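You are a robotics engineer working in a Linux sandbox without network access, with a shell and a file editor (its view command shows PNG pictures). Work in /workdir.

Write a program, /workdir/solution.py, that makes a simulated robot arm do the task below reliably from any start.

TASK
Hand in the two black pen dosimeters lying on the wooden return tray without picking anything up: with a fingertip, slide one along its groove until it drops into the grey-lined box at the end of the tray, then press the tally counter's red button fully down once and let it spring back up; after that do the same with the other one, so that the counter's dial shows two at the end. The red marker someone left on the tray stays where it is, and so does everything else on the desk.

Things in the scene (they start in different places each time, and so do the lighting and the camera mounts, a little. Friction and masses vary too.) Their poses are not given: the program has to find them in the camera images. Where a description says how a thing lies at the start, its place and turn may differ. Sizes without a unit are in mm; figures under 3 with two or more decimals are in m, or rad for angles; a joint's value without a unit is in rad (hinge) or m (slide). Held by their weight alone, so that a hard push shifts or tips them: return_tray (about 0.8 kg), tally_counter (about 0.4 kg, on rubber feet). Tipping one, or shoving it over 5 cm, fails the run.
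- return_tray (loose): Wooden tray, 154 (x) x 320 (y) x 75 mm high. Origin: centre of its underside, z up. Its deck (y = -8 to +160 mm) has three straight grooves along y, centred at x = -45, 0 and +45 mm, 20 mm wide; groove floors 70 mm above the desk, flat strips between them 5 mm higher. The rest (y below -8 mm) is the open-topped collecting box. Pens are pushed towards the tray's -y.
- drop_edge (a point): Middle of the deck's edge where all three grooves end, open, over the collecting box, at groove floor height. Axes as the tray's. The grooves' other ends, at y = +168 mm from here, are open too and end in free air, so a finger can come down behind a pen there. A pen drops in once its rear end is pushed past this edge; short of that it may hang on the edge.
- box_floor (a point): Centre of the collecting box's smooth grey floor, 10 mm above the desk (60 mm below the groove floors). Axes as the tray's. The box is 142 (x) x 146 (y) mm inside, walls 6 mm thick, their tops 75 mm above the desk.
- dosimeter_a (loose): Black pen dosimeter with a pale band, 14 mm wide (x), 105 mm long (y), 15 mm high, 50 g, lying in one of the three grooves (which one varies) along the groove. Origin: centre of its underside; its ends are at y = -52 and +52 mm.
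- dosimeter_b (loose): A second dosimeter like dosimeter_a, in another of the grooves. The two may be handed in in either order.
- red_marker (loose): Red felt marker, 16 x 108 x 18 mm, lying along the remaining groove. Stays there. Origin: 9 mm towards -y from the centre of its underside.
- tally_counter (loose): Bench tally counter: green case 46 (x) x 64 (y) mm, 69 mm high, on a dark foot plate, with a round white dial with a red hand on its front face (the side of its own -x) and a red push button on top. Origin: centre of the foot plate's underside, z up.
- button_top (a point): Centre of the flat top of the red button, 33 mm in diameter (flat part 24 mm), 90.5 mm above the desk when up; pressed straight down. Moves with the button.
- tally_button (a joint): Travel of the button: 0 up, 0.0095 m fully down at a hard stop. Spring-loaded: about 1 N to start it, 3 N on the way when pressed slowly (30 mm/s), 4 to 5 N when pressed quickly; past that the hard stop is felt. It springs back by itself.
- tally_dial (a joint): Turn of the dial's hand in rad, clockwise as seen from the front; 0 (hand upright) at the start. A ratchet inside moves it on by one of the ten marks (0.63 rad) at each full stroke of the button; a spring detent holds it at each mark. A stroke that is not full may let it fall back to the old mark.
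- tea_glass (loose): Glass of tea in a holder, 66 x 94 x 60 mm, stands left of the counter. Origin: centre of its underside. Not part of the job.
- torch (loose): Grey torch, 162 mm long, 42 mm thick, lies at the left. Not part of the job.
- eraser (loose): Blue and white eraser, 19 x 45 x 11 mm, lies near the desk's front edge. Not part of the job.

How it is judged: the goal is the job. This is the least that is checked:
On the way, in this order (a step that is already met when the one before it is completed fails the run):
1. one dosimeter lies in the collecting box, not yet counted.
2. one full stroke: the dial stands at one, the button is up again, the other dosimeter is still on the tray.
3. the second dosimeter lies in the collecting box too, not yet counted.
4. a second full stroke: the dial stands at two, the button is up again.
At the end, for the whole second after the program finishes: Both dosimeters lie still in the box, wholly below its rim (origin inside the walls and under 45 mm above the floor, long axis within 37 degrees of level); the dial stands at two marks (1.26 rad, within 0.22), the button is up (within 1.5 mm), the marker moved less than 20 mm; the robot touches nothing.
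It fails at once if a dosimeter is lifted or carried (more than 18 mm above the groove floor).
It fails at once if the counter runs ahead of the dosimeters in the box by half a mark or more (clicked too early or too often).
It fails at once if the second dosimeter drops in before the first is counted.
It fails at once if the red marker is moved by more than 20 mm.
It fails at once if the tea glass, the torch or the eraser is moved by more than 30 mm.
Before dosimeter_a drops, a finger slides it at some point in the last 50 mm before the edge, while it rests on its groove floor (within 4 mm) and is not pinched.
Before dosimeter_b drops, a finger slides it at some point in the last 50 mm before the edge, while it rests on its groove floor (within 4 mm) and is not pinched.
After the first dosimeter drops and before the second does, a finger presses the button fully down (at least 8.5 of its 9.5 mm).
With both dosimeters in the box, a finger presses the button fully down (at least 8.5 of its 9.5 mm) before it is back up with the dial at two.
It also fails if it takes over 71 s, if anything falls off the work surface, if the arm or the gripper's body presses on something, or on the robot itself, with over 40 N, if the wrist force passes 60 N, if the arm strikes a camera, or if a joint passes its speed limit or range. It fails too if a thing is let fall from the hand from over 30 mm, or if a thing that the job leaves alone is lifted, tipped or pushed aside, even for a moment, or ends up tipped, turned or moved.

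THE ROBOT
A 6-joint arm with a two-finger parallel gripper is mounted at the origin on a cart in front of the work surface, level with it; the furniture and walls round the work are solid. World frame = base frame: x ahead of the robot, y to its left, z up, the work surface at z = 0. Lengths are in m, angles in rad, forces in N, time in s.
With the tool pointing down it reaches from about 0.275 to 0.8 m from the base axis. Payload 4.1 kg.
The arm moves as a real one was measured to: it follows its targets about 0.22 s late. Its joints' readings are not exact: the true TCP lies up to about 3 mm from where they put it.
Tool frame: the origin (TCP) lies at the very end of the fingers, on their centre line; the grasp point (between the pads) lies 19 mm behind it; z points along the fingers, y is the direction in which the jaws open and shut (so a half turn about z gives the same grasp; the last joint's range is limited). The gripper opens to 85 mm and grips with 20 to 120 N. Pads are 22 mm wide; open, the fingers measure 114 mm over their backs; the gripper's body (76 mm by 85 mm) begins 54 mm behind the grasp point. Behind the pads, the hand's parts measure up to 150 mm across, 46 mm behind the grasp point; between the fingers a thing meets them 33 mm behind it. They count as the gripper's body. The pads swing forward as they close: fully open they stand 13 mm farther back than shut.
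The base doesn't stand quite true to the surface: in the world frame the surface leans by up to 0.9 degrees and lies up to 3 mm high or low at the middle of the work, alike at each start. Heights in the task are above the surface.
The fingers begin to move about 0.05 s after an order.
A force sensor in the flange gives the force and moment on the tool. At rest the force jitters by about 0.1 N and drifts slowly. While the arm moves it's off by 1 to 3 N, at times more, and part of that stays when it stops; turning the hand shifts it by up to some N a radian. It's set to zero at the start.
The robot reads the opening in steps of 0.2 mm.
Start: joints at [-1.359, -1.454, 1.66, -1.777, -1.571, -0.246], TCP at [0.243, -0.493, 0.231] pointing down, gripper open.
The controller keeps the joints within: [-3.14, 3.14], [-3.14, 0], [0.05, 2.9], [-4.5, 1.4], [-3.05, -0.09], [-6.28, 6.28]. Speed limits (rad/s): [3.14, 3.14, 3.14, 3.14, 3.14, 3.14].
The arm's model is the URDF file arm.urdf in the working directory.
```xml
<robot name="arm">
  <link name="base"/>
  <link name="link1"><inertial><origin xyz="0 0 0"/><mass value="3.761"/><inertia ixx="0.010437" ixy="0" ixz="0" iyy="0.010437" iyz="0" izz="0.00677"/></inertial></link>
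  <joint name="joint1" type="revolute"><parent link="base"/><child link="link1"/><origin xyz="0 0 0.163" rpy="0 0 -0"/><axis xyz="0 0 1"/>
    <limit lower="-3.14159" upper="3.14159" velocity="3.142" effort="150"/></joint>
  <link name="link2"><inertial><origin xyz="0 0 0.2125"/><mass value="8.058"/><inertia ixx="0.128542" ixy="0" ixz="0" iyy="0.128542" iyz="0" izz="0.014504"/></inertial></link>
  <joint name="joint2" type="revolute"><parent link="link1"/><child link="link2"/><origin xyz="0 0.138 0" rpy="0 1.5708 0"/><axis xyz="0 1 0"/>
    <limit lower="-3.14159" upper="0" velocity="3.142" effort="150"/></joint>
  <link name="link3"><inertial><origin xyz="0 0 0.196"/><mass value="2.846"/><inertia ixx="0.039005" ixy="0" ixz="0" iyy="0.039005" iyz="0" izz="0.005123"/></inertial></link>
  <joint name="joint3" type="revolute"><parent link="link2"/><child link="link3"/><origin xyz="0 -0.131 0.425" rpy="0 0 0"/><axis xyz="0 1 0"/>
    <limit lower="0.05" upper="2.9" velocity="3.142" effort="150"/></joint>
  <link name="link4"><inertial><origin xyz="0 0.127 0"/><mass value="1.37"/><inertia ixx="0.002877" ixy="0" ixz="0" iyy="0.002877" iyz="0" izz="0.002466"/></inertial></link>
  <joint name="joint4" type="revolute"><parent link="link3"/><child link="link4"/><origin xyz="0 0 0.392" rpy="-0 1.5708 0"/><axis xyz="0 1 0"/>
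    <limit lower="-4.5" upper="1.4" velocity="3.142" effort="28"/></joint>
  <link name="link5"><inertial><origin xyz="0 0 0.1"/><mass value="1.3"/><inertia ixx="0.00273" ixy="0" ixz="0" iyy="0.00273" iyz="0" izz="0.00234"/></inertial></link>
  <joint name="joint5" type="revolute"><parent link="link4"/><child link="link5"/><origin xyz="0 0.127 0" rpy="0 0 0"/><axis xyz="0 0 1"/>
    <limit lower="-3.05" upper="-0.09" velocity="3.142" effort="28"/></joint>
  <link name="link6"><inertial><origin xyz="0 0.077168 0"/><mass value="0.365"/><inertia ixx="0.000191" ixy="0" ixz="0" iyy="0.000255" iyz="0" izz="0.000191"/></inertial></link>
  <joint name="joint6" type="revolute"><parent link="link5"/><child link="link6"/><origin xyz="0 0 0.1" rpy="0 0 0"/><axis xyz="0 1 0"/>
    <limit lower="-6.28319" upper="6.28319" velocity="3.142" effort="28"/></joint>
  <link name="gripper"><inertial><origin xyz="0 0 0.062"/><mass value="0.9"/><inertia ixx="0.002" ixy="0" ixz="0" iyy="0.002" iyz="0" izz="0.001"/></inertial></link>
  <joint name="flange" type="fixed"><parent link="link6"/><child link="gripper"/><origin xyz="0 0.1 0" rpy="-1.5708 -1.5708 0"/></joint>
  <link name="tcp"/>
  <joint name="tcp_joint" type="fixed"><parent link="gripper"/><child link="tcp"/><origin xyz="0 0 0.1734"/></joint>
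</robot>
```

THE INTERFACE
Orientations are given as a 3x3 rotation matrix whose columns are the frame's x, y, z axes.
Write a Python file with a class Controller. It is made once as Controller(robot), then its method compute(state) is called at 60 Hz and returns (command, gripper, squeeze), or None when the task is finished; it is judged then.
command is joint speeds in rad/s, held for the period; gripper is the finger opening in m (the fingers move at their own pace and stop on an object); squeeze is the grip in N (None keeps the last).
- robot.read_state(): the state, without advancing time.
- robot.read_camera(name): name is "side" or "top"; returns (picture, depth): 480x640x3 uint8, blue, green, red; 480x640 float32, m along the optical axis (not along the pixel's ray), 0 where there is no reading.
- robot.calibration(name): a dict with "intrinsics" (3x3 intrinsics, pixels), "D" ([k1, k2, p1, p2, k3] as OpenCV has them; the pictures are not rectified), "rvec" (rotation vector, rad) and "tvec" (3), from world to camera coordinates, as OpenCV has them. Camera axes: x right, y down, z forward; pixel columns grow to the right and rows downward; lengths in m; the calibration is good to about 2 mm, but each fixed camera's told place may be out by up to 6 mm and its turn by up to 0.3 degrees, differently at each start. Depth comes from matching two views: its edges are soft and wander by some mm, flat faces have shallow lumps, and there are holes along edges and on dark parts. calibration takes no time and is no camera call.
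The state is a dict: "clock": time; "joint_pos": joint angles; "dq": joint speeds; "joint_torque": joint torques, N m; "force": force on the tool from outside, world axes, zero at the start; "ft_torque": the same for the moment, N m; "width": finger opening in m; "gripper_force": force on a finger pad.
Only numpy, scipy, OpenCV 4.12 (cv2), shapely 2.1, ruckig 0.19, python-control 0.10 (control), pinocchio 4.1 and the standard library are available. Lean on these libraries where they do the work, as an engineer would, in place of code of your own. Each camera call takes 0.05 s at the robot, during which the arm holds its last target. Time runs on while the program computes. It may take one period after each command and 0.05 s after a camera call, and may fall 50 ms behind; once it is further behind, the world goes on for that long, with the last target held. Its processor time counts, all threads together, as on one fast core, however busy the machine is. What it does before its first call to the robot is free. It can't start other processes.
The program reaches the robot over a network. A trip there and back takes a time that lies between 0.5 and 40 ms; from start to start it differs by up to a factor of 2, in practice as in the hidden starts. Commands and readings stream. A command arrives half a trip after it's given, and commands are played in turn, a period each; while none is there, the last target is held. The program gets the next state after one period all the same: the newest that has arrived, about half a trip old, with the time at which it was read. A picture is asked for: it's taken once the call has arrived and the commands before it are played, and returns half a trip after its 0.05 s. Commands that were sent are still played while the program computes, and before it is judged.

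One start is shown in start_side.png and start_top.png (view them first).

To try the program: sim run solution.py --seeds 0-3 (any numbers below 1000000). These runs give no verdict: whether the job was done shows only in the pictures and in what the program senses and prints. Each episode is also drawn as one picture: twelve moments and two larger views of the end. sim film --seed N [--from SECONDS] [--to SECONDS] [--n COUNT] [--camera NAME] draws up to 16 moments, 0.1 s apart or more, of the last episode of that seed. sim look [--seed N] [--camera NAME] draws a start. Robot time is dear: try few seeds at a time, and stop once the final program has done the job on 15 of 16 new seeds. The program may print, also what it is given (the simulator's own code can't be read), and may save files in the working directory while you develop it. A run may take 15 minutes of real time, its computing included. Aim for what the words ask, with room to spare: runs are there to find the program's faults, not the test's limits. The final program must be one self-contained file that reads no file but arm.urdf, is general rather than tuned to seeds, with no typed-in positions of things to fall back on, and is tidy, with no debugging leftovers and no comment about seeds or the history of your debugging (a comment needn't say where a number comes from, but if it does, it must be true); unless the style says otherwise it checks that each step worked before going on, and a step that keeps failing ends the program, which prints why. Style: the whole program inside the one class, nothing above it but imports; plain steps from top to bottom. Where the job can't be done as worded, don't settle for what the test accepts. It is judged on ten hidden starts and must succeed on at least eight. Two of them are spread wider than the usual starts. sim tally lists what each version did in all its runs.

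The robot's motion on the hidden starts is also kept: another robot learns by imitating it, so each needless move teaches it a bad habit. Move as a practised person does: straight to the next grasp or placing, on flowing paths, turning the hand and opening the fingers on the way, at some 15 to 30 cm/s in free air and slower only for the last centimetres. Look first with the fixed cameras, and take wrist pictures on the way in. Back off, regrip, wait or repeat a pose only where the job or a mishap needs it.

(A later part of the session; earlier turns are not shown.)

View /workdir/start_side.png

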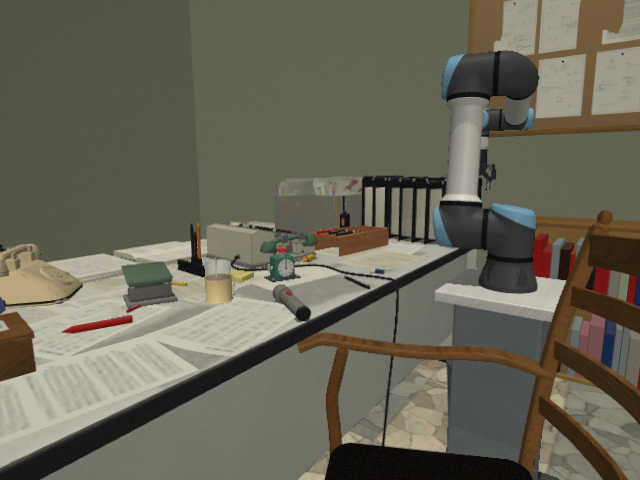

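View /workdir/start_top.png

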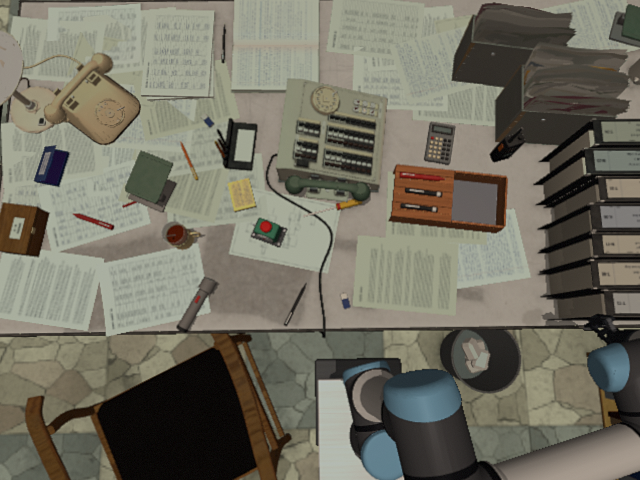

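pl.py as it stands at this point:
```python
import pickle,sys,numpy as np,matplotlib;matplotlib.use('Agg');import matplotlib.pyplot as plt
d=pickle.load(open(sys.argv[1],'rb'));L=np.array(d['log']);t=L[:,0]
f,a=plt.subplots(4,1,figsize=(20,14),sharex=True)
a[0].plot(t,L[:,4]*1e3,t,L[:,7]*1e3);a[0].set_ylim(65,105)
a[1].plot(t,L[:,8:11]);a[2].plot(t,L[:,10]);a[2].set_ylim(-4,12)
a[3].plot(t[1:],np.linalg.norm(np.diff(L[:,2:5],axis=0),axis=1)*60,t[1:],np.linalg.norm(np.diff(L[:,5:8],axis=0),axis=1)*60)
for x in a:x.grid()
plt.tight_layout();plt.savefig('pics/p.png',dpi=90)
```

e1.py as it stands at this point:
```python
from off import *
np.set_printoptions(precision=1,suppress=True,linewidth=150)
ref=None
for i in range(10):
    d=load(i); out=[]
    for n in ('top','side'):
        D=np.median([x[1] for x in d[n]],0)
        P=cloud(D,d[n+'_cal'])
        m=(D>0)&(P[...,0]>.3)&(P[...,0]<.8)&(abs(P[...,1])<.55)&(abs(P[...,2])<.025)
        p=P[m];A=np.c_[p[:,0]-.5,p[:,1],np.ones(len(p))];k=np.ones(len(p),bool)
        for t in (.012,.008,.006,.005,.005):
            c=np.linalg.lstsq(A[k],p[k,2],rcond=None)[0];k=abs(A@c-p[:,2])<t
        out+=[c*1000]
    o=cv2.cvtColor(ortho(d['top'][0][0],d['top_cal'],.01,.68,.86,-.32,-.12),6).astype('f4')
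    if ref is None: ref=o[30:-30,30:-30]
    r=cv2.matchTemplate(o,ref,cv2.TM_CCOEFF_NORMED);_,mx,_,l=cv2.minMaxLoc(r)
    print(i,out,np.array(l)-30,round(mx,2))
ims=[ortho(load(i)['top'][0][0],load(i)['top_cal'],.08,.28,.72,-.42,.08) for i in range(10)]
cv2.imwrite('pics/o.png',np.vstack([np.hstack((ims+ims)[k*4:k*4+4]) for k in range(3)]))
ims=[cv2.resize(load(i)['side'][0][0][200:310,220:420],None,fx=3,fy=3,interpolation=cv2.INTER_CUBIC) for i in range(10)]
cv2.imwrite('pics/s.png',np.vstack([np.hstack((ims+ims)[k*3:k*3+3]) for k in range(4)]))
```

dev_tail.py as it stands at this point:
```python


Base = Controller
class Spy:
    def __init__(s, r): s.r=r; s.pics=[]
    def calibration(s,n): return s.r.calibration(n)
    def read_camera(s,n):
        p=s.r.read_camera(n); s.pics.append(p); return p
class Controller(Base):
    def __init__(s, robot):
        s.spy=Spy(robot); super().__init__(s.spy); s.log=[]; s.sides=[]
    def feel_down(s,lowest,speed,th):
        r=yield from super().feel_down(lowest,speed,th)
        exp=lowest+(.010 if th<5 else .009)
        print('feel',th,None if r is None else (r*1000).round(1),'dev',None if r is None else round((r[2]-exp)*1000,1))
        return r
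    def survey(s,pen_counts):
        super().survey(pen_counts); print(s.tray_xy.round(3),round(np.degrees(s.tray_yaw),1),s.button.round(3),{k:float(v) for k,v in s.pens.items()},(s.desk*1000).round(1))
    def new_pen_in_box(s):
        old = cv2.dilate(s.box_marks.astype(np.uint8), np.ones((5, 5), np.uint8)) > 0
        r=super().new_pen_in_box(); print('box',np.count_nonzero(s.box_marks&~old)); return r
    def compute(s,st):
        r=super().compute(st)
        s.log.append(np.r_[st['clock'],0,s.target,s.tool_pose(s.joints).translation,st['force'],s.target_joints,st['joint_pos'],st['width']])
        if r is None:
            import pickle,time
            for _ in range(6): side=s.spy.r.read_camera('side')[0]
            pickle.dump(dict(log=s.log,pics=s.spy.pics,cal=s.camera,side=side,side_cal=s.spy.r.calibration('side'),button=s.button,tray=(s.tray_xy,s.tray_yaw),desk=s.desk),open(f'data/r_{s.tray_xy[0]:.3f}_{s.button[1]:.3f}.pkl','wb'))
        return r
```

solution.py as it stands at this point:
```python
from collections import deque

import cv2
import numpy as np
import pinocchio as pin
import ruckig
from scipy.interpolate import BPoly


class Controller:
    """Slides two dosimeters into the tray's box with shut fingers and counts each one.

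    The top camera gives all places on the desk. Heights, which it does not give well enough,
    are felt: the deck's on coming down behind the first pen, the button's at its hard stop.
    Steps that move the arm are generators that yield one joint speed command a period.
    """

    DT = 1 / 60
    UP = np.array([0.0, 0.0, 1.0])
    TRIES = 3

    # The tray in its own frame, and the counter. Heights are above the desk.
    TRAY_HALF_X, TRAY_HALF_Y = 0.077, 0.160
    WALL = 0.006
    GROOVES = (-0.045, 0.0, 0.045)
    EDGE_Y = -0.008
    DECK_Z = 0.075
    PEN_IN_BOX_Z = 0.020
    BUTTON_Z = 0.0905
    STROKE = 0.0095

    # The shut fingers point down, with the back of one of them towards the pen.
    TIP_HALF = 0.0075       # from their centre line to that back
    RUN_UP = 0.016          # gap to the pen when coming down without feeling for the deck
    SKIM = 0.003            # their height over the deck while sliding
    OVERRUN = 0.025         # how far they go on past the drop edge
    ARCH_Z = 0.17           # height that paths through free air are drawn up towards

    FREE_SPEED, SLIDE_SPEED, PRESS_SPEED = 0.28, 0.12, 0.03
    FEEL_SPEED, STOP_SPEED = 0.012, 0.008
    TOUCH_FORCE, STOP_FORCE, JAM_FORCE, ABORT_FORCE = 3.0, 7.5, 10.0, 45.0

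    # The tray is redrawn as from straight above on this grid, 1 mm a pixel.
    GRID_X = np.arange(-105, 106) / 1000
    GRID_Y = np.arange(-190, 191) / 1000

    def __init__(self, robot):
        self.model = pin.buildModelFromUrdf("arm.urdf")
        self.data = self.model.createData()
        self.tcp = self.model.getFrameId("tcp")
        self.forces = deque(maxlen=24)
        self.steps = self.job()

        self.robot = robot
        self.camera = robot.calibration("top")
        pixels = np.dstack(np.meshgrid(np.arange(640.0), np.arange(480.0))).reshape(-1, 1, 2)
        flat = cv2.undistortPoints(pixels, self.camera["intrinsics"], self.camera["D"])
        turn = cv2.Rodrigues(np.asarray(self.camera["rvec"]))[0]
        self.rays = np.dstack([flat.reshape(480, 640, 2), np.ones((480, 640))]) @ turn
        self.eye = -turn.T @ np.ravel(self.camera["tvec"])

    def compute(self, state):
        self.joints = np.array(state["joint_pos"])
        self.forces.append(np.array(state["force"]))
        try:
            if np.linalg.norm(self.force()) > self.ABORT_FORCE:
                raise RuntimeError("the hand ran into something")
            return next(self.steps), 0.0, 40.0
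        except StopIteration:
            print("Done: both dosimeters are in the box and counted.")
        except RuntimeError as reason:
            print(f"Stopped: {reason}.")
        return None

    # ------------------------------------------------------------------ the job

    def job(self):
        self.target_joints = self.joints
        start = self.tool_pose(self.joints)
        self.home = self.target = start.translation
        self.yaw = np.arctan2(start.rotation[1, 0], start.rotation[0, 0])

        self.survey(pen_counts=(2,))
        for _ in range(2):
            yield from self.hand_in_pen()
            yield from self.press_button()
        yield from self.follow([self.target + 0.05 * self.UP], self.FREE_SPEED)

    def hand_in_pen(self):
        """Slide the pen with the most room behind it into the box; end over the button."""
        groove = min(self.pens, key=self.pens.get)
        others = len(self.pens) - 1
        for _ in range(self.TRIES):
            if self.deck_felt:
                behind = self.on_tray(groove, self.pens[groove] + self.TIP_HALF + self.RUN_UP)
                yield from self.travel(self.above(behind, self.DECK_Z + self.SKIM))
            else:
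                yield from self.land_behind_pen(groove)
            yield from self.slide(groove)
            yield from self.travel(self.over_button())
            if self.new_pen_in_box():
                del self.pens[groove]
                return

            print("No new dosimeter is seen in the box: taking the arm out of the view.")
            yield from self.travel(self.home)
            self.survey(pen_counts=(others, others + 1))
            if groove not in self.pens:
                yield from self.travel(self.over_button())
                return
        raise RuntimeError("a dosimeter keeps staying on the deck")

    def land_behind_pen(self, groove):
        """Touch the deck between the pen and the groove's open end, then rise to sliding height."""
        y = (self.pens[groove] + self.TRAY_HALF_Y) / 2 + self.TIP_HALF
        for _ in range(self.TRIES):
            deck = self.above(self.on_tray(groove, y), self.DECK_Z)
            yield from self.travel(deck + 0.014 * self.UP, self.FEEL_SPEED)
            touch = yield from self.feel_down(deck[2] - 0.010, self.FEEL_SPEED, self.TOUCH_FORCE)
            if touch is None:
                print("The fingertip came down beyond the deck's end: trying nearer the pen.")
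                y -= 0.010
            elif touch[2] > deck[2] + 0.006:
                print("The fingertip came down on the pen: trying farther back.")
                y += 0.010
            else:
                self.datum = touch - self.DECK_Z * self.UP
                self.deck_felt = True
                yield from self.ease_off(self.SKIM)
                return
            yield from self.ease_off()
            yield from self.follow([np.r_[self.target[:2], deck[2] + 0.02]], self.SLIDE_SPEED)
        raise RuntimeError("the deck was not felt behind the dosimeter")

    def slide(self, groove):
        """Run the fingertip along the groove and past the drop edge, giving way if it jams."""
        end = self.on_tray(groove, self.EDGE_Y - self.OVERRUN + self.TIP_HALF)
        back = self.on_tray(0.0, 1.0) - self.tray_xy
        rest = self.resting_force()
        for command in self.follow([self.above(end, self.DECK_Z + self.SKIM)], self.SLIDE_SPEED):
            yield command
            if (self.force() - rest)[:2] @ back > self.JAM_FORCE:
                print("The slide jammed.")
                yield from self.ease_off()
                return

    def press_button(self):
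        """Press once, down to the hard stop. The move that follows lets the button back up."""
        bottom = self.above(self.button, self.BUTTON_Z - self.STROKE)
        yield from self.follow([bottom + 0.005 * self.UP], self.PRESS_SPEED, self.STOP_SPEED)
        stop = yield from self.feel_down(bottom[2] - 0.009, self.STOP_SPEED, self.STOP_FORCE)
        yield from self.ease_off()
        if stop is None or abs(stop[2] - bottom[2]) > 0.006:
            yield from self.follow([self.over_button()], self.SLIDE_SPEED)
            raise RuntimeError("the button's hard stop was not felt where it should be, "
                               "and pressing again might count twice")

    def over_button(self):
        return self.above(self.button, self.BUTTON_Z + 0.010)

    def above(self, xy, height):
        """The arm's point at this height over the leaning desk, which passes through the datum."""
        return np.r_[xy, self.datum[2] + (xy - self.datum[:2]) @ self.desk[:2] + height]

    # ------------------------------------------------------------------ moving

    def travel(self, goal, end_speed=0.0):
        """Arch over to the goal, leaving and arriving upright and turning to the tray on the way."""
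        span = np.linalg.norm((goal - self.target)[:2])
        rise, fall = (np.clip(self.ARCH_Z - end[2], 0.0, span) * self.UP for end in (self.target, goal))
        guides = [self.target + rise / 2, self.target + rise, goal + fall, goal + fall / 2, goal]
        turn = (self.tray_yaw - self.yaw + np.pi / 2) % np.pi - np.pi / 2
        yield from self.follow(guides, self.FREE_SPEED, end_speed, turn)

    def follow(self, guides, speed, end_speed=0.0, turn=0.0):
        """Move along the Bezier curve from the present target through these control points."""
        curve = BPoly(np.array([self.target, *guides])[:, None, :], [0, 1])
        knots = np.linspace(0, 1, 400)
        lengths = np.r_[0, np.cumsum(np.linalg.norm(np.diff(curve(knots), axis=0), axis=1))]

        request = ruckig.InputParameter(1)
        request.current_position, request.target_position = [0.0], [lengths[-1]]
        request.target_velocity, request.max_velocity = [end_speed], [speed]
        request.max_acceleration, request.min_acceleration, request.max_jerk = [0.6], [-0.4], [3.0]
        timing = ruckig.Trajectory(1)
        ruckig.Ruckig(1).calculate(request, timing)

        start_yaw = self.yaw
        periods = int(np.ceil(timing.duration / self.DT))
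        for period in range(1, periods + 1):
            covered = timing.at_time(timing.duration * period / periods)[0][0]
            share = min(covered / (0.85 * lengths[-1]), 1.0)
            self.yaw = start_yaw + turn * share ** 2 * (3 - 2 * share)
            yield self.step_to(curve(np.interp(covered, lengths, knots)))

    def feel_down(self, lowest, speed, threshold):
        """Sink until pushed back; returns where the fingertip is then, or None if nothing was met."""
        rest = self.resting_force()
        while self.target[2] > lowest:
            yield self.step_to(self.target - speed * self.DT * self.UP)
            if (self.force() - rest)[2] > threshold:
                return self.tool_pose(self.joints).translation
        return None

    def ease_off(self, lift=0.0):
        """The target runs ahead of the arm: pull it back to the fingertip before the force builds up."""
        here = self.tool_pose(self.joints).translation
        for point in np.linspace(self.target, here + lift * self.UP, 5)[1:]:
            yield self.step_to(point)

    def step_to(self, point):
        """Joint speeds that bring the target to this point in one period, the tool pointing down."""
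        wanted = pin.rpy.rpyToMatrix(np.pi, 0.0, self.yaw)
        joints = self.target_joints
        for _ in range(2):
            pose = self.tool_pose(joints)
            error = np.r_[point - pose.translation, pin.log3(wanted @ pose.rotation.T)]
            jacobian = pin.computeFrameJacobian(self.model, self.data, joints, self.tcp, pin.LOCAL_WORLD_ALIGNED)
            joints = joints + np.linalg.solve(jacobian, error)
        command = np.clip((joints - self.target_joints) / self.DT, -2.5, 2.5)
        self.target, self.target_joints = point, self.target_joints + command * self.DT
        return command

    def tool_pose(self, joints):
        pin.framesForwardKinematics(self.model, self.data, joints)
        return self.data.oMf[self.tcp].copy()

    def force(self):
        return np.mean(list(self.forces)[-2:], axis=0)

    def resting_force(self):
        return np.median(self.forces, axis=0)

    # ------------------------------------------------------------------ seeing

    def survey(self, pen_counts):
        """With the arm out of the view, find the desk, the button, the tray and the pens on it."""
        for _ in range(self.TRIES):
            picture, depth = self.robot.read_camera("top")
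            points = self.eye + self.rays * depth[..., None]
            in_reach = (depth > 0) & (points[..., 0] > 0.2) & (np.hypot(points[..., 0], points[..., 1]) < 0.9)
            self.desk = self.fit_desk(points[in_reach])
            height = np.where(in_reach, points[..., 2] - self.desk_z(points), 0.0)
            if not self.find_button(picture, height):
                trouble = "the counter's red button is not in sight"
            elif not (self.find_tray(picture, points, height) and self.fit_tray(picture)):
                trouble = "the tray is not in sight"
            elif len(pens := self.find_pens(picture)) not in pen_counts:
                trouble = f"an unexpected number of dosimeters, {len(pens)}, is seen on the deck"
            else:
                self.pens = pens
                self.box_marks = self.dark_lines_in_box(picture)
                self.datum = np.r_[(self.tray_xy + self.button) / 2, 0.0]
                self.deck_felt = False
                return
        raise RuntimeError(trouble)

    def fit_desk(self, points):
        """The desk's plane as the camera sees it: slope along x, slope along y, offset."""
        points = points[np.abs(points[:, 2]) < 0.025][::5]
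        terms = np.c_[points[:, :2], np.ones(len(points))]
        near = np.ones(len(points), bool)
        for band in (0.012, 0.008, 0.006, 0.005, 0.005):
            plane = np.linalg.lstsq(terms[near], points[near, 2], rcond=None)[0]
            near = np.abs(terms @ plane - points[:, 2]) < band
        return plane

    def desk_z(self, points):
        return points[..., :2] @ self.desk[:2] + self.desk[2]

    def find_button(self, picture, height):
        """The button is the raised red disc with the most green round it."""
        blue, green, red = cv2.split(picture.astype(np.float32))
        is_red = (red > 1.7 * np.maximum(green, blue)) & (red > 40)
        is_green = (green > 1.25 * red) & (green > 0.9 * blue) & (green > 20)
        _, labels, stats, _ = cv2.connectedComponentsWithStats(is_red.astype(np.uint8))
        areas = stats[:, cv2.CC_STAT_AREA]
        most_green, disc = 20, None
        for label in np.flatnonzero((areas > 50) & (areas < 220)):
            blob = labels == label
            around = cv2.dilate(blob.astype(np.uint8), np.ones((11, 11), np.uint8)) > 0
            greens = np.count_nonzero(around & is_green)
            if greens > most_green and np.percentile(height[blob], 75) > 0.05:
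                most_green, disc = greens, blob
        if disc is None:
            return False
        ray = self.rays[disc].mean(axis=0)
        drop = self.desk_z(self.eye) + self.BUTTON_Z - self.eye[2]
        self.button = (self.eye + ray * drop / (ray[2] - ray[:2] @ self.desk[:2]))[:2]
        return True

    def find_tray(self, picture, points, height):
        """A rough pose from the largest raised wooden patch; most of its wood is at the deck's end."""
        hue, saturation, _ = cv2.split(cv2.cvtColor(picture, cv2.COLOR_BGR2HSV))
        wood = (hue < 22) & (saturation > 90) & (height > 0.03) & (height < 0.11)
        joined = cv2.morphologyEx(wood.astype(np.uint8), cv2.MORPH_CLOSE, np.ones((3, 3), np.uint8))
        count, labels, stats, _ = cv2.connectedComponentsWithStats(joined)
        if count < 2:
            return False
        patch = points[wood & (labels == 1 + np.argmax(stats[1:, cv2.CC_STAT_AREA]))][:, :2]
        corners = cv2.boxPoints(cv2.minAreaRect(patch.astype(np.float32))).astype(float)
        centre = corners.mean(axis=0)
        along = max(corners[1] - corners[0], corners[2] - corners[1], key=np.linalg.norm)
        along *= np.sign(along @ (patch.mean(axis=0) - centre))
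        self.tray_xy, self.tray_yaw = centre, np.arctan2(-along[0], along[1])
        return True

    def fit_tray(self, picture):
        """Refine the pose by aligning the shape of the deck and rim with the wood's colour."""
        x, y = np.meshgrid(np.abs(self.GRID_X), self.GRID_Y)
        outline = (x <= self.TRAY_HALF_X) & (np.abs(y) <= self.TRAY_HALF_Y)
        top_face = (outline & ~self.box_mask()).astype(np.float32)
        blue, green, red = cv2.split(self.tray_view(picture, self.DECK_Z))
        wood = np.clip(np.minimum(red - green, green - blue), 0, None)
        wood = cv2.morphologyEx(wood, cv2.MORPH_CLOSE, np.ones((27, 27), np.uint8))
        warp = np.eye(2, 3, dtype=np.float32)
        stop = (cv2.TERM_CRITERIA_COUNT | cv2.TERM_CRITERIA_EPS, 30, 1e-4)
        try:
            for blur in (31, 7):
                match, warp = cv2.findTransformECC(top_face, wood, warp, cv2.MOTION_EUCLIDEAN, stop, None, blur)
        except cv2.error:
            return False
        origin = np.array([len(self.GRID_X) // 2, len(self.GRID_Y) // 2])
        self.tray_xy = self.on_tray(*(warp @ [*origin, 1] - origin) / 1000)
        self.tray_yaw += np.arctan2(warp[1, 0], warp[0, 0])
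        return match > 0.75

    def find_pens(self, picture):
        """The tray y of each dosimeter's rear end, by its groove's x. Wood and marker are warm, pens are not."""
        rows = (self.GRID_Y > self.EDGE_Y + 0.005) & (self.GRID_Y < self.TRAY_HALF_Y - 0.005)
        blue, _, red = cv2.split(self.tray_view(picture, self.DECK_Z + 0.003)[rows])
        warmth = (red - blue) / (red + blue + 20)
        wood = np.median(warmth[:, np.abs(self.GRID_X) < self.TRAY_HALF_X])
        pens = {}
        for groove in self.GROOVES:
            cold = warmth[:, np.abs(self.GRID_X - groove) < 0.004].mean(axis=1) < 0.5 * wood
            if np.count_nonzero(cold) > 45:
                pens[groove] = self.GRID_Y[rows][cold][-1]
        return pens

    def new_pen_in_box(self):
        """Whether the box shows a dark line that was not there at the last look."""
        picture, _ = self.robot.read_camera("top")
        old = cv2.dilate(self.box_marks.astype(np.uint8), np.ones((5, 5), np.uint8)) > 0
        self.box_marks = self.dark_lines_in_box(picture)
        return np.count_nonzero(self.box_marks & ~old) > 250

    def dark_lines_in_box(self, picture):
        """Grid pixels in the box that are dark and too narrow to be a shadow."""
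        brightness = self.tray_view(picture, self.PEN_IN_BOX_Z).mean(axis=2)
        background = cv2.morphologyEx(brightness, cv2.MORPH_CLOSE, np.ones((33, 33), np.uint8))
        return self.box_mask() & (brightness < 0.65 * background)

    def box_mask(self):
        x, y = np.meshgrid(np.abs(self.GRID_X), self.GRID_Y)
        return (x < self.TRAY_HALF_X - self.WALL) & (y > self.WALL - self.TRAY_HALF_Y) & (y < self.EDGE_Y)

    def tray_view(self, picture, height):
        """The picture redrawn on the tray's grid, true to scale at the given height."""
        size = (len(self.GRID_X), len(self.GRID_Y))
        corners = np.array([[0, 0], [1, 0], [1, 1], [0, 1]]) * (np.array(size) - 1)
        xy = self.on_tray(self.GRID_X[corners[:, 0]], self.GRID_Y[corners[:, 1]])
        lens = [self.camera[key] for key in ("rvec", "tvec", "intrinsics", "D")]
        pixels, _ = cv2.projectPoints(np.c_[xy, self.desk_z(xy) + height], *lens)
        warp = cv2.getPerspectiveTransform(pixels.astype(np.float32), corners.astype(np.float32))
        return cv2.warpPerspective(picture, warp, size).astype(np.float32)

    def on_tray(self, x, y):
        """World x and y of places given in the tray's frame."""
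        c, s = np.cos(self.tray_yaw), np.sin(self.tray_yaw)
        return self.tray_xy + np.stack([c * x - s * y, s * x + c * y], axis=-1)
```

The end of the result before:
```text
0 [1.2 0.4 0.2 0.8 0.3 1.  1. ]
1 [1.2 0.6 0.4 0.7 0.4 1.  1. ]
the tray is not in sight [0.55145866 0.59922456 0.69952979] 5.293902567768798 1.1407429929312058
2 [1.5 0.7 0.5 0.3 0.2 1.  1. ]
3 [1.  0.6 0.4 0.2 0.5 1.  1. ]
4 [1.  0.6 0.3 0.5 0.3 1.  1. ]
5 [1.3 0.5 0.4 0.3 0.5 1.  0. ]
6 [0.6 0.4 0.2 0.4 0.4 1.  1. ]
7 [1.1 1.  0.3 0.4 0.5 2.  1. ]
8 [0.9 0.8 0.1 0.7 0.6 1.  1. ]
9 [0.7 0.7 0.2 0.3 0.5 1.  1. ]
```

```bash
cd /workdir; sim run dev.py --seeds 1-4; cat > sheet.py <<'E'
import pickle,cv2,numpy as np,glob,os,sys
fs=sorted(glob.glob('data/r_*.pkl'),key=os.path.getmtime)[-int(sys.argv[1]):];T=[]
for f in fs:
    d=pickle.load(open(f,'rb'))
    def pr(p,c): return cv2.projectPoints(np.array([p]),c['rvec'],c['tvec'],c['intrinsics'],c['D'])[0].ravel().astype(int)
    u,v=pr(np.r_[d['tray'][0],.07],d['cal']);row=[cv2.resize(p[0][v-48:v+48,u-72:u+72],(330,220),interpolation=cv2.INTER_CUBIC) for p in (d['pics'][0],d['pics'][-1])]
    u,v=pr(np.r_[d['button'],.065],d['side_cal']);row.append(cv2.resize(d['side'][v-28:v+28,u-28:u+28],(220,220),interpolation=cv2.INTER_CUBIC))
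    im=np.hstack(row);cv2.putText(im,f[7:-4],(3,14),0,.5,(0,0,255));T.append(im)
if len(T)%2:T.append(T[0]*0)
cv2.imwrite('pics/o.png',np.vstack([np.hstack(T[i:i+2]) for i in range(0,len(T),2)]))
print(fs)
E
python3 sheet.py 4; python3 pl.py $(ls -t data/r_* | head -1)
```

View /workdir/pics/o.png

View /workdir/pics/p.png

```text
seed 1: stopped at 19.64 s: the program stopped with an error, or used up its computing time (19.64 s, 0.05 s of it while the program computed)
  peaks (forces smoothed over 0.04 s; joint_speed as a share of its limit): {'wrist_N': 15.63, 'joint_speed': 0.2}
  printed:
    Traceback (most recent call last):
      File "/workdir/dev.py", line 394, in compute
        r=super().compute(st)
      File "/workdir/dev.py", line 68, in compute
        return next(self.steps), 0.0, 40.0
               ~~~~^^^^^^^^^^^^
      File "/workdir/dev.py", line 87, in job
        yield from self.follow([self.target + 0.05 * self.UP], self.FREE_SPEED)
      File "/workdir/dev.py", line 186, in follow
        ruckig.Ruckig(1).calculate(request, timing)
        ~~~~~~~~~~~~~~~~~~~~~~~~~~^^^^^^^^^^^^^^^^^
    ruckig.RuckigError: 
    [ruckig] error in step 1, dof: 0 input: 
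    inp.current_position = [0]
    inp.current_velocity = [0]
    inp.current_acceleration = [0]
    inp.target_position = [0.04999999999999999]
    inp.target_velocity = [0]
    inp.target_acceleration = [0]
    inp.max_velocity = [0.28]
    inp.max_acceleration = [0.6]
    inp.max_jerk = [3]
    inp.max_position = [inf]
    inp.min_position = [-inf]
    inp.min_acceleration = [-0.4]
    
    [ 0.55  -0.174] 12.8 [0.506 0.341] {-0.045: 0.133, 0.045: 0.141} [  9.9   5.9 -12.3]
    feel 3.0 [471.6 -33.9  74.6] dev 0.9
    box 910
    feel 7.5 [506.6 340.8  82.8] dev -0.3
    box 735
    feel 7.5 [506.6 340.8  82.8] dev -0.3
seed 2: stopped at 20.80 s: the program stopped with an error, or used up its computing time (20.8 s)
  peaks (forces smoothed over 0.04 s; joint_speed as a share of its limit): {'wrist_N': 14.5, 'joint_speed': 0.17}
  printed:
    Traceback (most recent call last):
      File "/workdir/dev.py", line 394, in compute
        r=super().compute(st)
      File "/workdir/dev.py", line 68, in compute
        return next(self.steps), 0.0, 40.0
               ~~~~^^^^^^^^^^^^
      File "/workdir/dev.py", line 87, in job
        yield from self.follow([self.target + 0.05 * self.UP], self.FREE_SPEED)
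      File "/workdir/dev.py", line 186, in follow
        ruckig.Ruckig(1).calculate(request, timing)
        ~~~~~~~~~~~~~~~~~~~~~~~~~~^^^^^^^^^^^^^^^^^
    ruckig.RuckigError: 
    [ruckig] error in step 1, dof: 0 input: 
    inp.current_position = [0]
    inp.current_velocity = [0]
    inp.current_acceleration = [0]
    inp.target_position = [0.04999999999999999]
    inp.target_velocity = [0]
    inp.target_acceleration = [0]
    inp.max_velocity = [0.28]
    inp.max_acceleration = [0.6]
    inp.max_jerk = [3]
    inp.max_position = [inf]
    inp.min_position = [-inf]
    inp.min_acceleration = [-0.4]
    
    [ 0.632 -0.232] -11.7 [0.546 0.377] {0.0: 0.137, 0.045: 0.137} [12.2  2.9 -9.1]
    feel 3.0 [663.3 -78.8  77.3] dev 1.9
    box 772
    feel 7.5 [546.7 377.   83.4] dev 0.2
    box 752
    feel 7.5 [546.7 377.   83.4] dev 0.2
seed 3: stopped at 19.13 s: the program stopped with an error, or used up its computing time (19.13 s, 0.06 s of it while the program computed)
  peaks (forces smoothed over 0.04 s; joint_speed as a share of its limit): {'wrist_N': 15.03, 'joint_speed': 0.21}
  printed:
    Traceback (most recent call last):
      File "/workdir/dev.py", line 394, in compute
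        r=super().compute(st)
      File "/workdir/dev.py", line 68, in compute
        return next(self.steps), 0.0, 40.0
               ~~~~^^^^^^^^^^^^
      File "/workdir/dev.py", line 87, in job
        yield from self.follow([self.target + 0.05 * self.UP], self.FREE_SPEED)
      File "/workdir/dev.py", line 186, in follow
        ruckig.Ruckig(1).calculate(request, timing)
        ~~~~~~~~~~~~~~~~~~~~~~~~~~^^^^^^^^^^^^^^^^^
    ruckig.RuckigError: 
    [ruckig] error in step 1, dof: 0 input: 
    inp.current_position = [0]
    inp.current_velocity = [0]
    inp.current_acceleration = [0]
    inp.target_position = [0.04999999999999999]
    inp.target_velocity = [0]
    inp.target_acceleration = [0]
    inp.max_velocity = [0.28]
    inp.max_acceleration = [0.6]
    inp.max_jerk = [3]
    inp.max_position = [inf]
    inp.min_position = [-inf]
    inp.min_acceleration = [-0.4]
    
    [ 0.458 -0.151] 2.3 [0.553 0.404] {0.0: 0.125, 0.045: 0.135} [ 7.9 -2.  -1.2]
    feel 3.0 [452.2  -0.9  73.4] dev -1.4
    box 927
    feel 7.5 [553.4 403.8  83.6] dev 4.3
    box 852
    feel 7.5 [553.4 403.8  83.6] dev 4.3
seed 4: stopped at 18.77 s: the program stopped with an error, or used up its computing time (18.77 s, 0.05 s of it while the program computed)
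  peaks (forces smoothed over 0.04 s; joint_speed as a share of its limit): {'wrist_N': 21.7, 'joint_speed': 0.2}
  printed:
    Traceback (most recent call last):
      File "/workdir/dev.py", line 394, in compute
        r=super().compute(st)
      File "/workdir/dev.py", line 68, in compute
        return next(self.steps), 0.0, 40.0
               ~~~~^^^^^^^^^^^^
      File "/workdir/dev.py", line 87, in job
        yield from self.follow([self.target + 0.05 * self.UP], self.FREE_SPEED)
      File "/workdir/dev.py", line 186, in follow
        ruckig.Ruckig(1).calculate(request, timing)
        ~~~~~~~~~~~~~~~~~~~~~~~~~~^^^^^^^^^^^^^^^^^
    ruckig.RuckigError: 
    [ruckig] error in step 1, dof: 0 input: 
    inp.current_position = [0]
    inp.current_velocity = [0]
    inp.current_acceleration = [0]
    inp.target_position = [0.04999999999999999]
    inp.target_velocity = [0]
    inp.target_acceleration = [0]
    inp.max_velocity = [0.28]
    inp.max_acceleration = [0.6]
    inp.max_jerk = [3]
    inp.max_position = [inf]
    inp.min_position = [-inf]
    inp.min_acceleration = [-0.4]
    
    [ 0.519 -0.14 ] -12.2 [0.455 0.262] {-0.045: 0.131, 0.045: 0.14} [  7.9   2.6 -11.7]
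    feel 3.0 [507.7  19.1  75.5] dev 0.4
    box 888
    feel 7.5 [454.7 262.3  82. ] dev 0.3
    box 885
    feel 7.5 [454.7 262.3  81.9] dev 0.2
seed 1 drawn, picture: /workdir/pics/film_16_1.png
seed 2 drawn, picture: /workdir/pics/film_16_2.png
seed 3 drawn, picture: /workdir/pics/film_16_3.png
seed 4 drawn, picture: /workdir/pics/film_16_4.png
4 run
Traceback (most recent call last):
  File "/workdir/sheet.py", line 10, in <module>
    cv2.imwrite('pics/o.png',np.vstack([np.hstack(T[i:i+2]) for i in range(0,len(T),2)]))
                             ~~~~~~~~~^^^^^^^^^^^^^^^^^^^^^^^^^^^^^^^^^^^^^^^^^^^^^^^^^^
ValueError: need at least one array to concatenate
ls: cannot access 'data/r_*': No such file or directory
Traceback (most recent call last):
  File "/workdir/pl.py", line 2, in <module>
    d=pickle.load(open(sys.argv[1],'rb'));L=np.array(d['log']);t=L[:,0]
                       ~~~~~~~~^^^
IndexError: list index out of range
```

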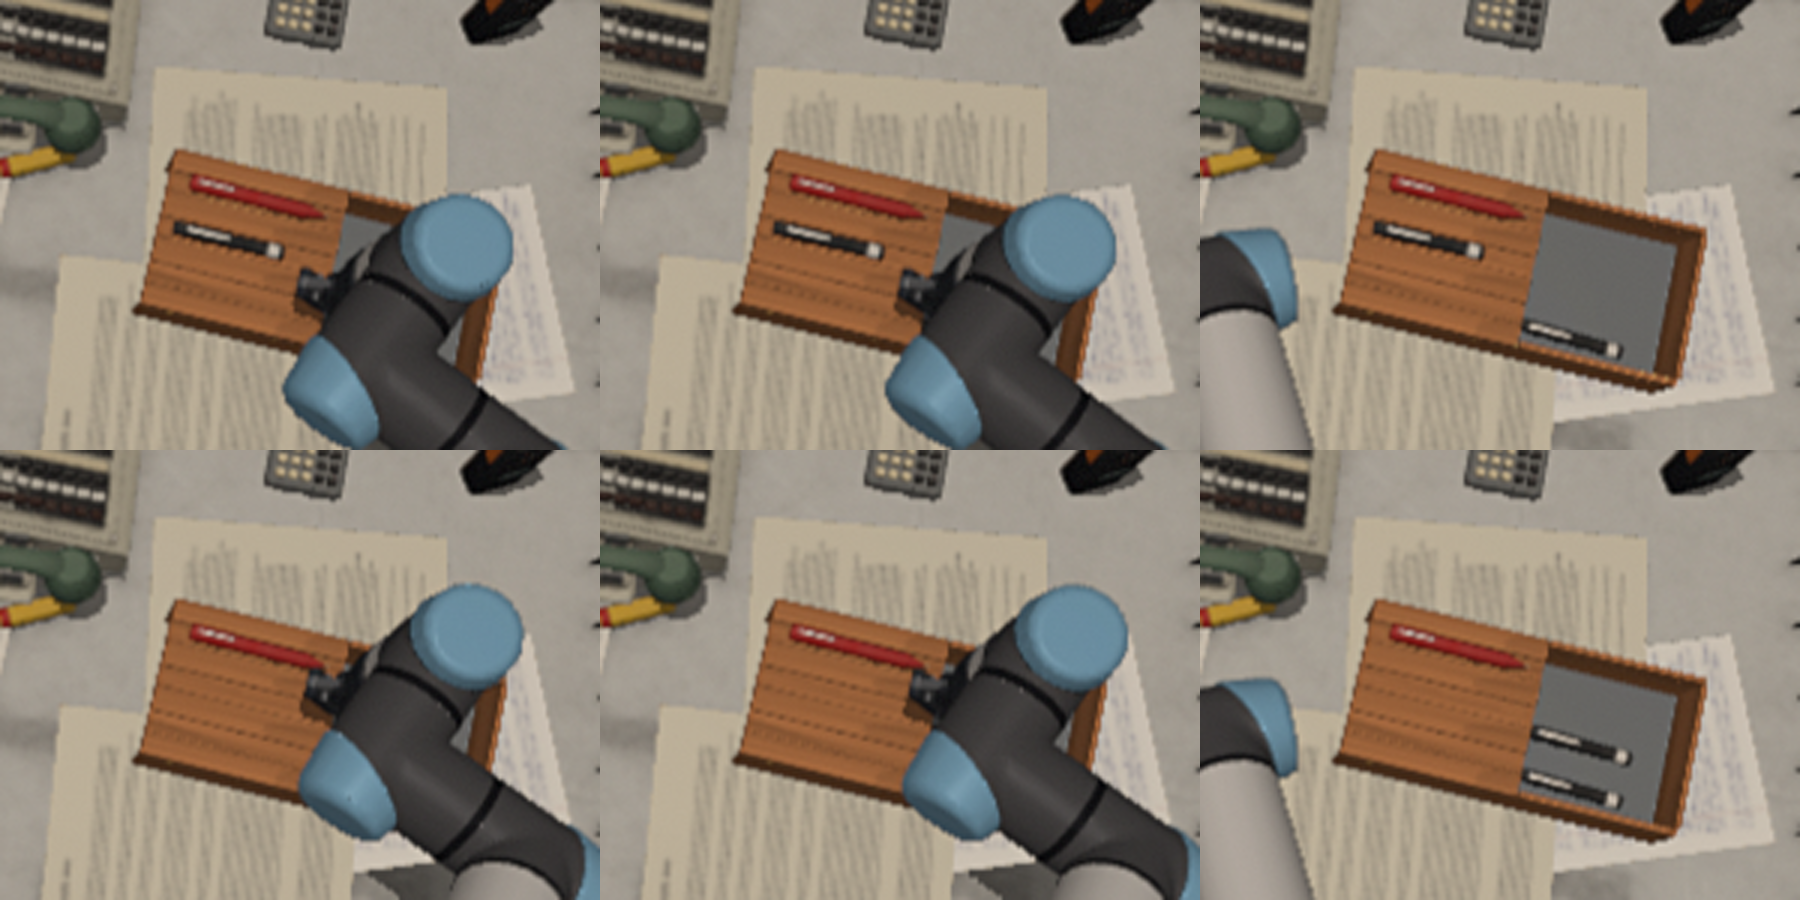

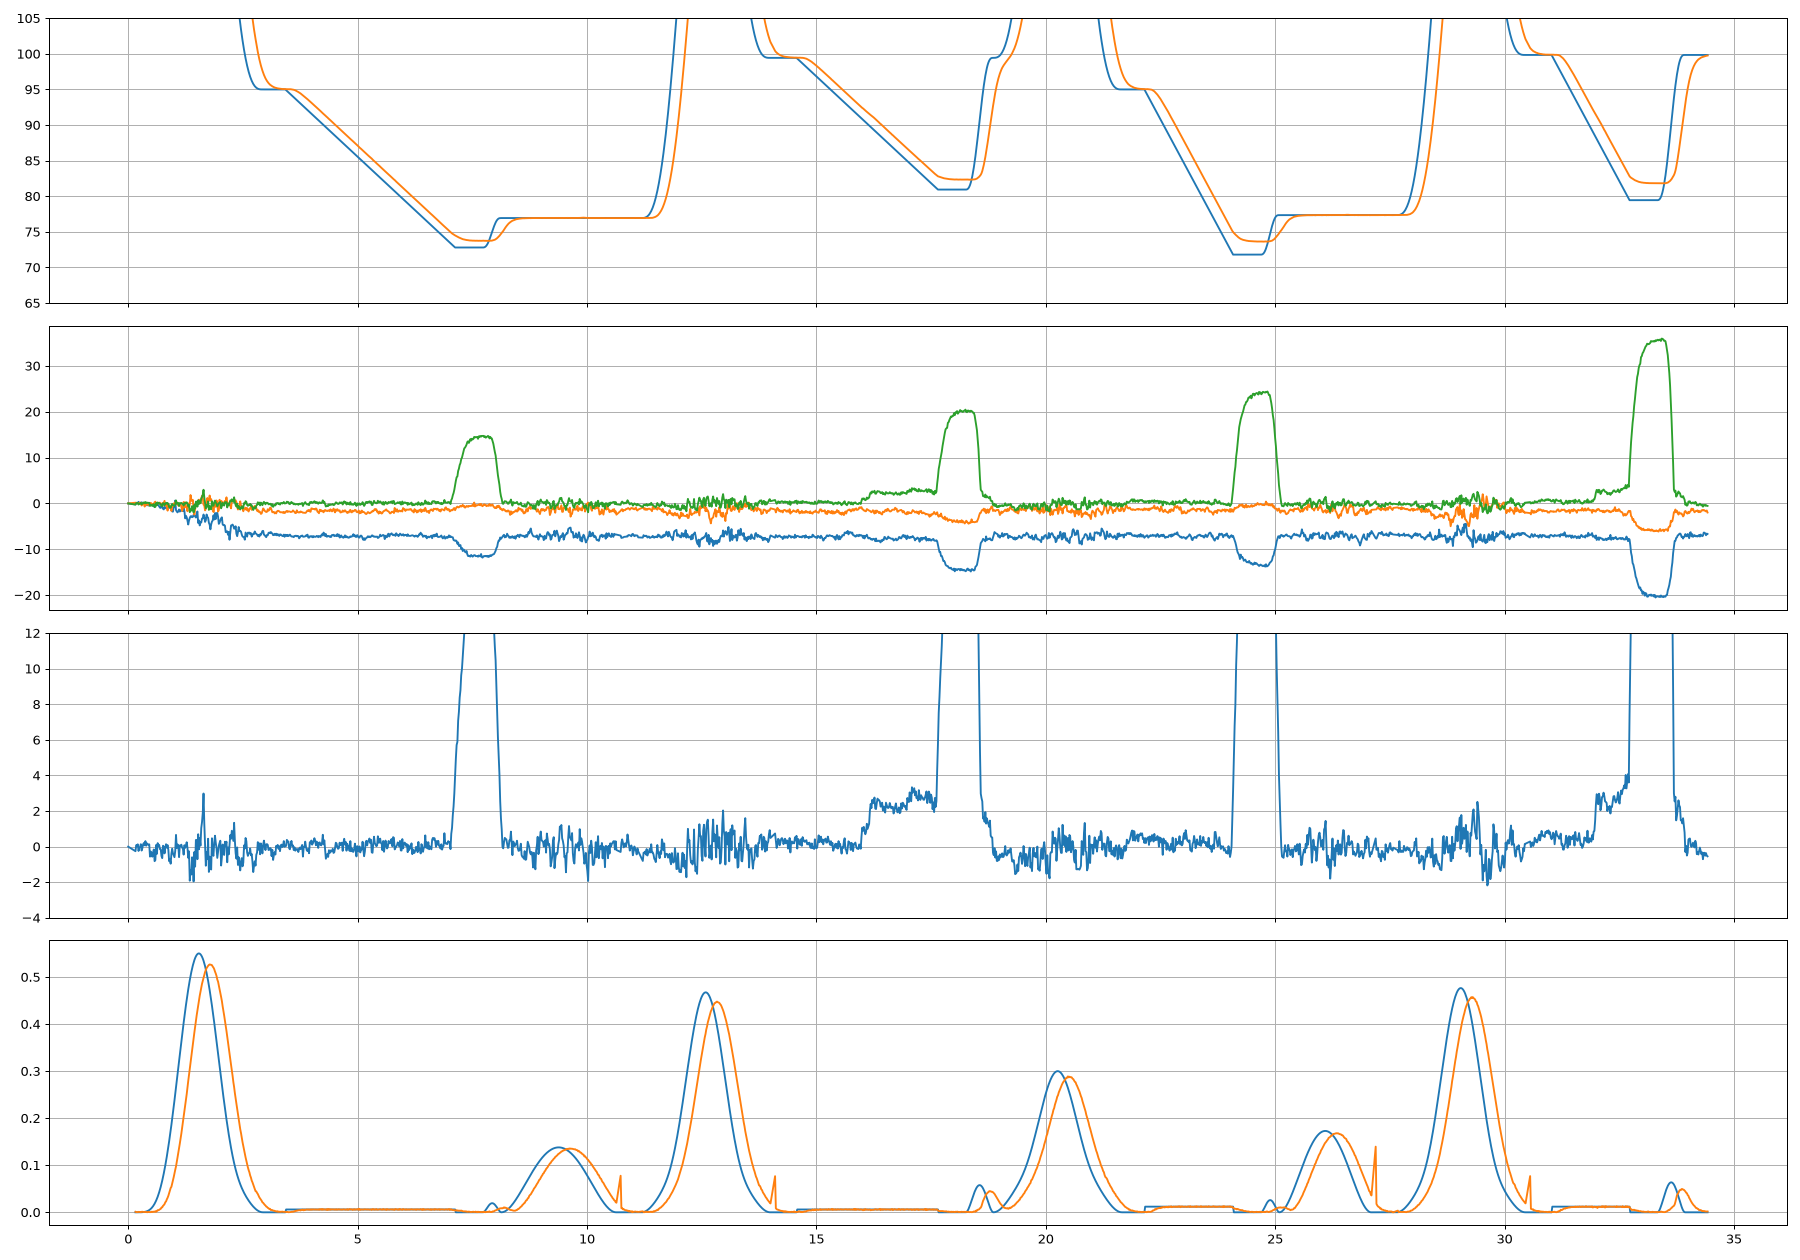

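```bash
cd /workdir; python3 - <<'E'
import ruckig,numpy as np
for amax,amin in((.6,-.4),(.45,None)):
  for v,ve in((.28,0),(.28,.012),(.12,0),(.03,.008)):
    bad=0;neg=0
    for L in np.r_[np.arange(.003,1.0,.0001),np.random.uniform(.003,1,20000)]:
        r=ruckig.InputParameter(1);r.current_position=[0.];r.target_position=[L];r.target_velocity=[ve];r.max_velocity=[v];r.max_acceleration=[amax];r.max_jerk=[3.]
        if amin:r.min_acceleration=[amin]
        t=ruckig.Trajectory(1)
        try: ruckig.Ruckig(1).calculate(r,t); e=t.position_extrema[0]; neg+=(e.min<-1e-9 or e.max>L+1e-9)
        except Exception: bad+=1
    print(amax,amin,v,ve,bad,neg)
E
python3 - <<'E'
s=open('/workdir/solution.py').read()
s=s.replace("request.max_acceleration, request.min_acceleration, request.max_jerk = [0.6], [-0.4], [3.0]","request.max_acceleration, request.max_jerk = [0.45], [3.0]")
s=s.replace("bottom + 0.005 * self.UP","bottom + 0.006 * self.UP").replace("abs(stop[2] - bottom[2]) > 0.006","abs(stop[2] - bottom[2]) > 0.0075").replace("bottom[2] - 0.009","bottom[2] - 0.010")
open('/workdir/solution.py','w').write(s)
E
sed -i 's/(.010 if th<5 else .009)/.010/' dev_tail.py; cat solution.py dev_tail.py > dev.py
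```

```text
Traceback (most recent call last):
  File "<stdin>", line 1, in <module>
ImportError: libstdc++.so.6: cannot open shared object file: No such file or directory
```

```bash
cd /workdir; python3 - <<'E'
import cv2,numpy as np,pinocchio,ruckig
for amax,amin in((.6,-.4),(.45,None)):
  for v,ve in((.28,0),(.28,.012),(.12,0),(.03,.008)):
    bad=0;neg=0
    for L in np.r_[np.arange(.003,1.0,.0001),np.random.uniform(.003,1,20000)]:
        r=ruckig.InputParameter(1);r.current_position=[0.];r.target_position=[L];r.target_velocity=[ve];r.max_velocity=[v];r.max_acceleration=[amax];r.max_jerk=[3.]
        if amin:r.min_acceleration=[amin]
        t=ruckig.Trajectory(1)
        try: ruckig.Ruckig(1).calculate(r,t)
        except Exception: bad+=1;continue
        neg+=min(t.at_time(x)[1][0] for x in np.linspace(0,t.duration,8))<-1e-9
    print(amax,amin,v,ve,bad,neg)
E
```

```text
0.6 -0.4 0.28 0 0 0
0.6 -0.4 0.28 0.012 0 0
0.6 -0.4 0.12 0 0 0
0.6 -0.4 0.03 0.008 0 0
0.45 None 0.28 0 0 0
0.45 None 0.28 0.012 0 0
0.45 None 0.12 0 0 0
0.45 None 0.03 0.008 0 0
```

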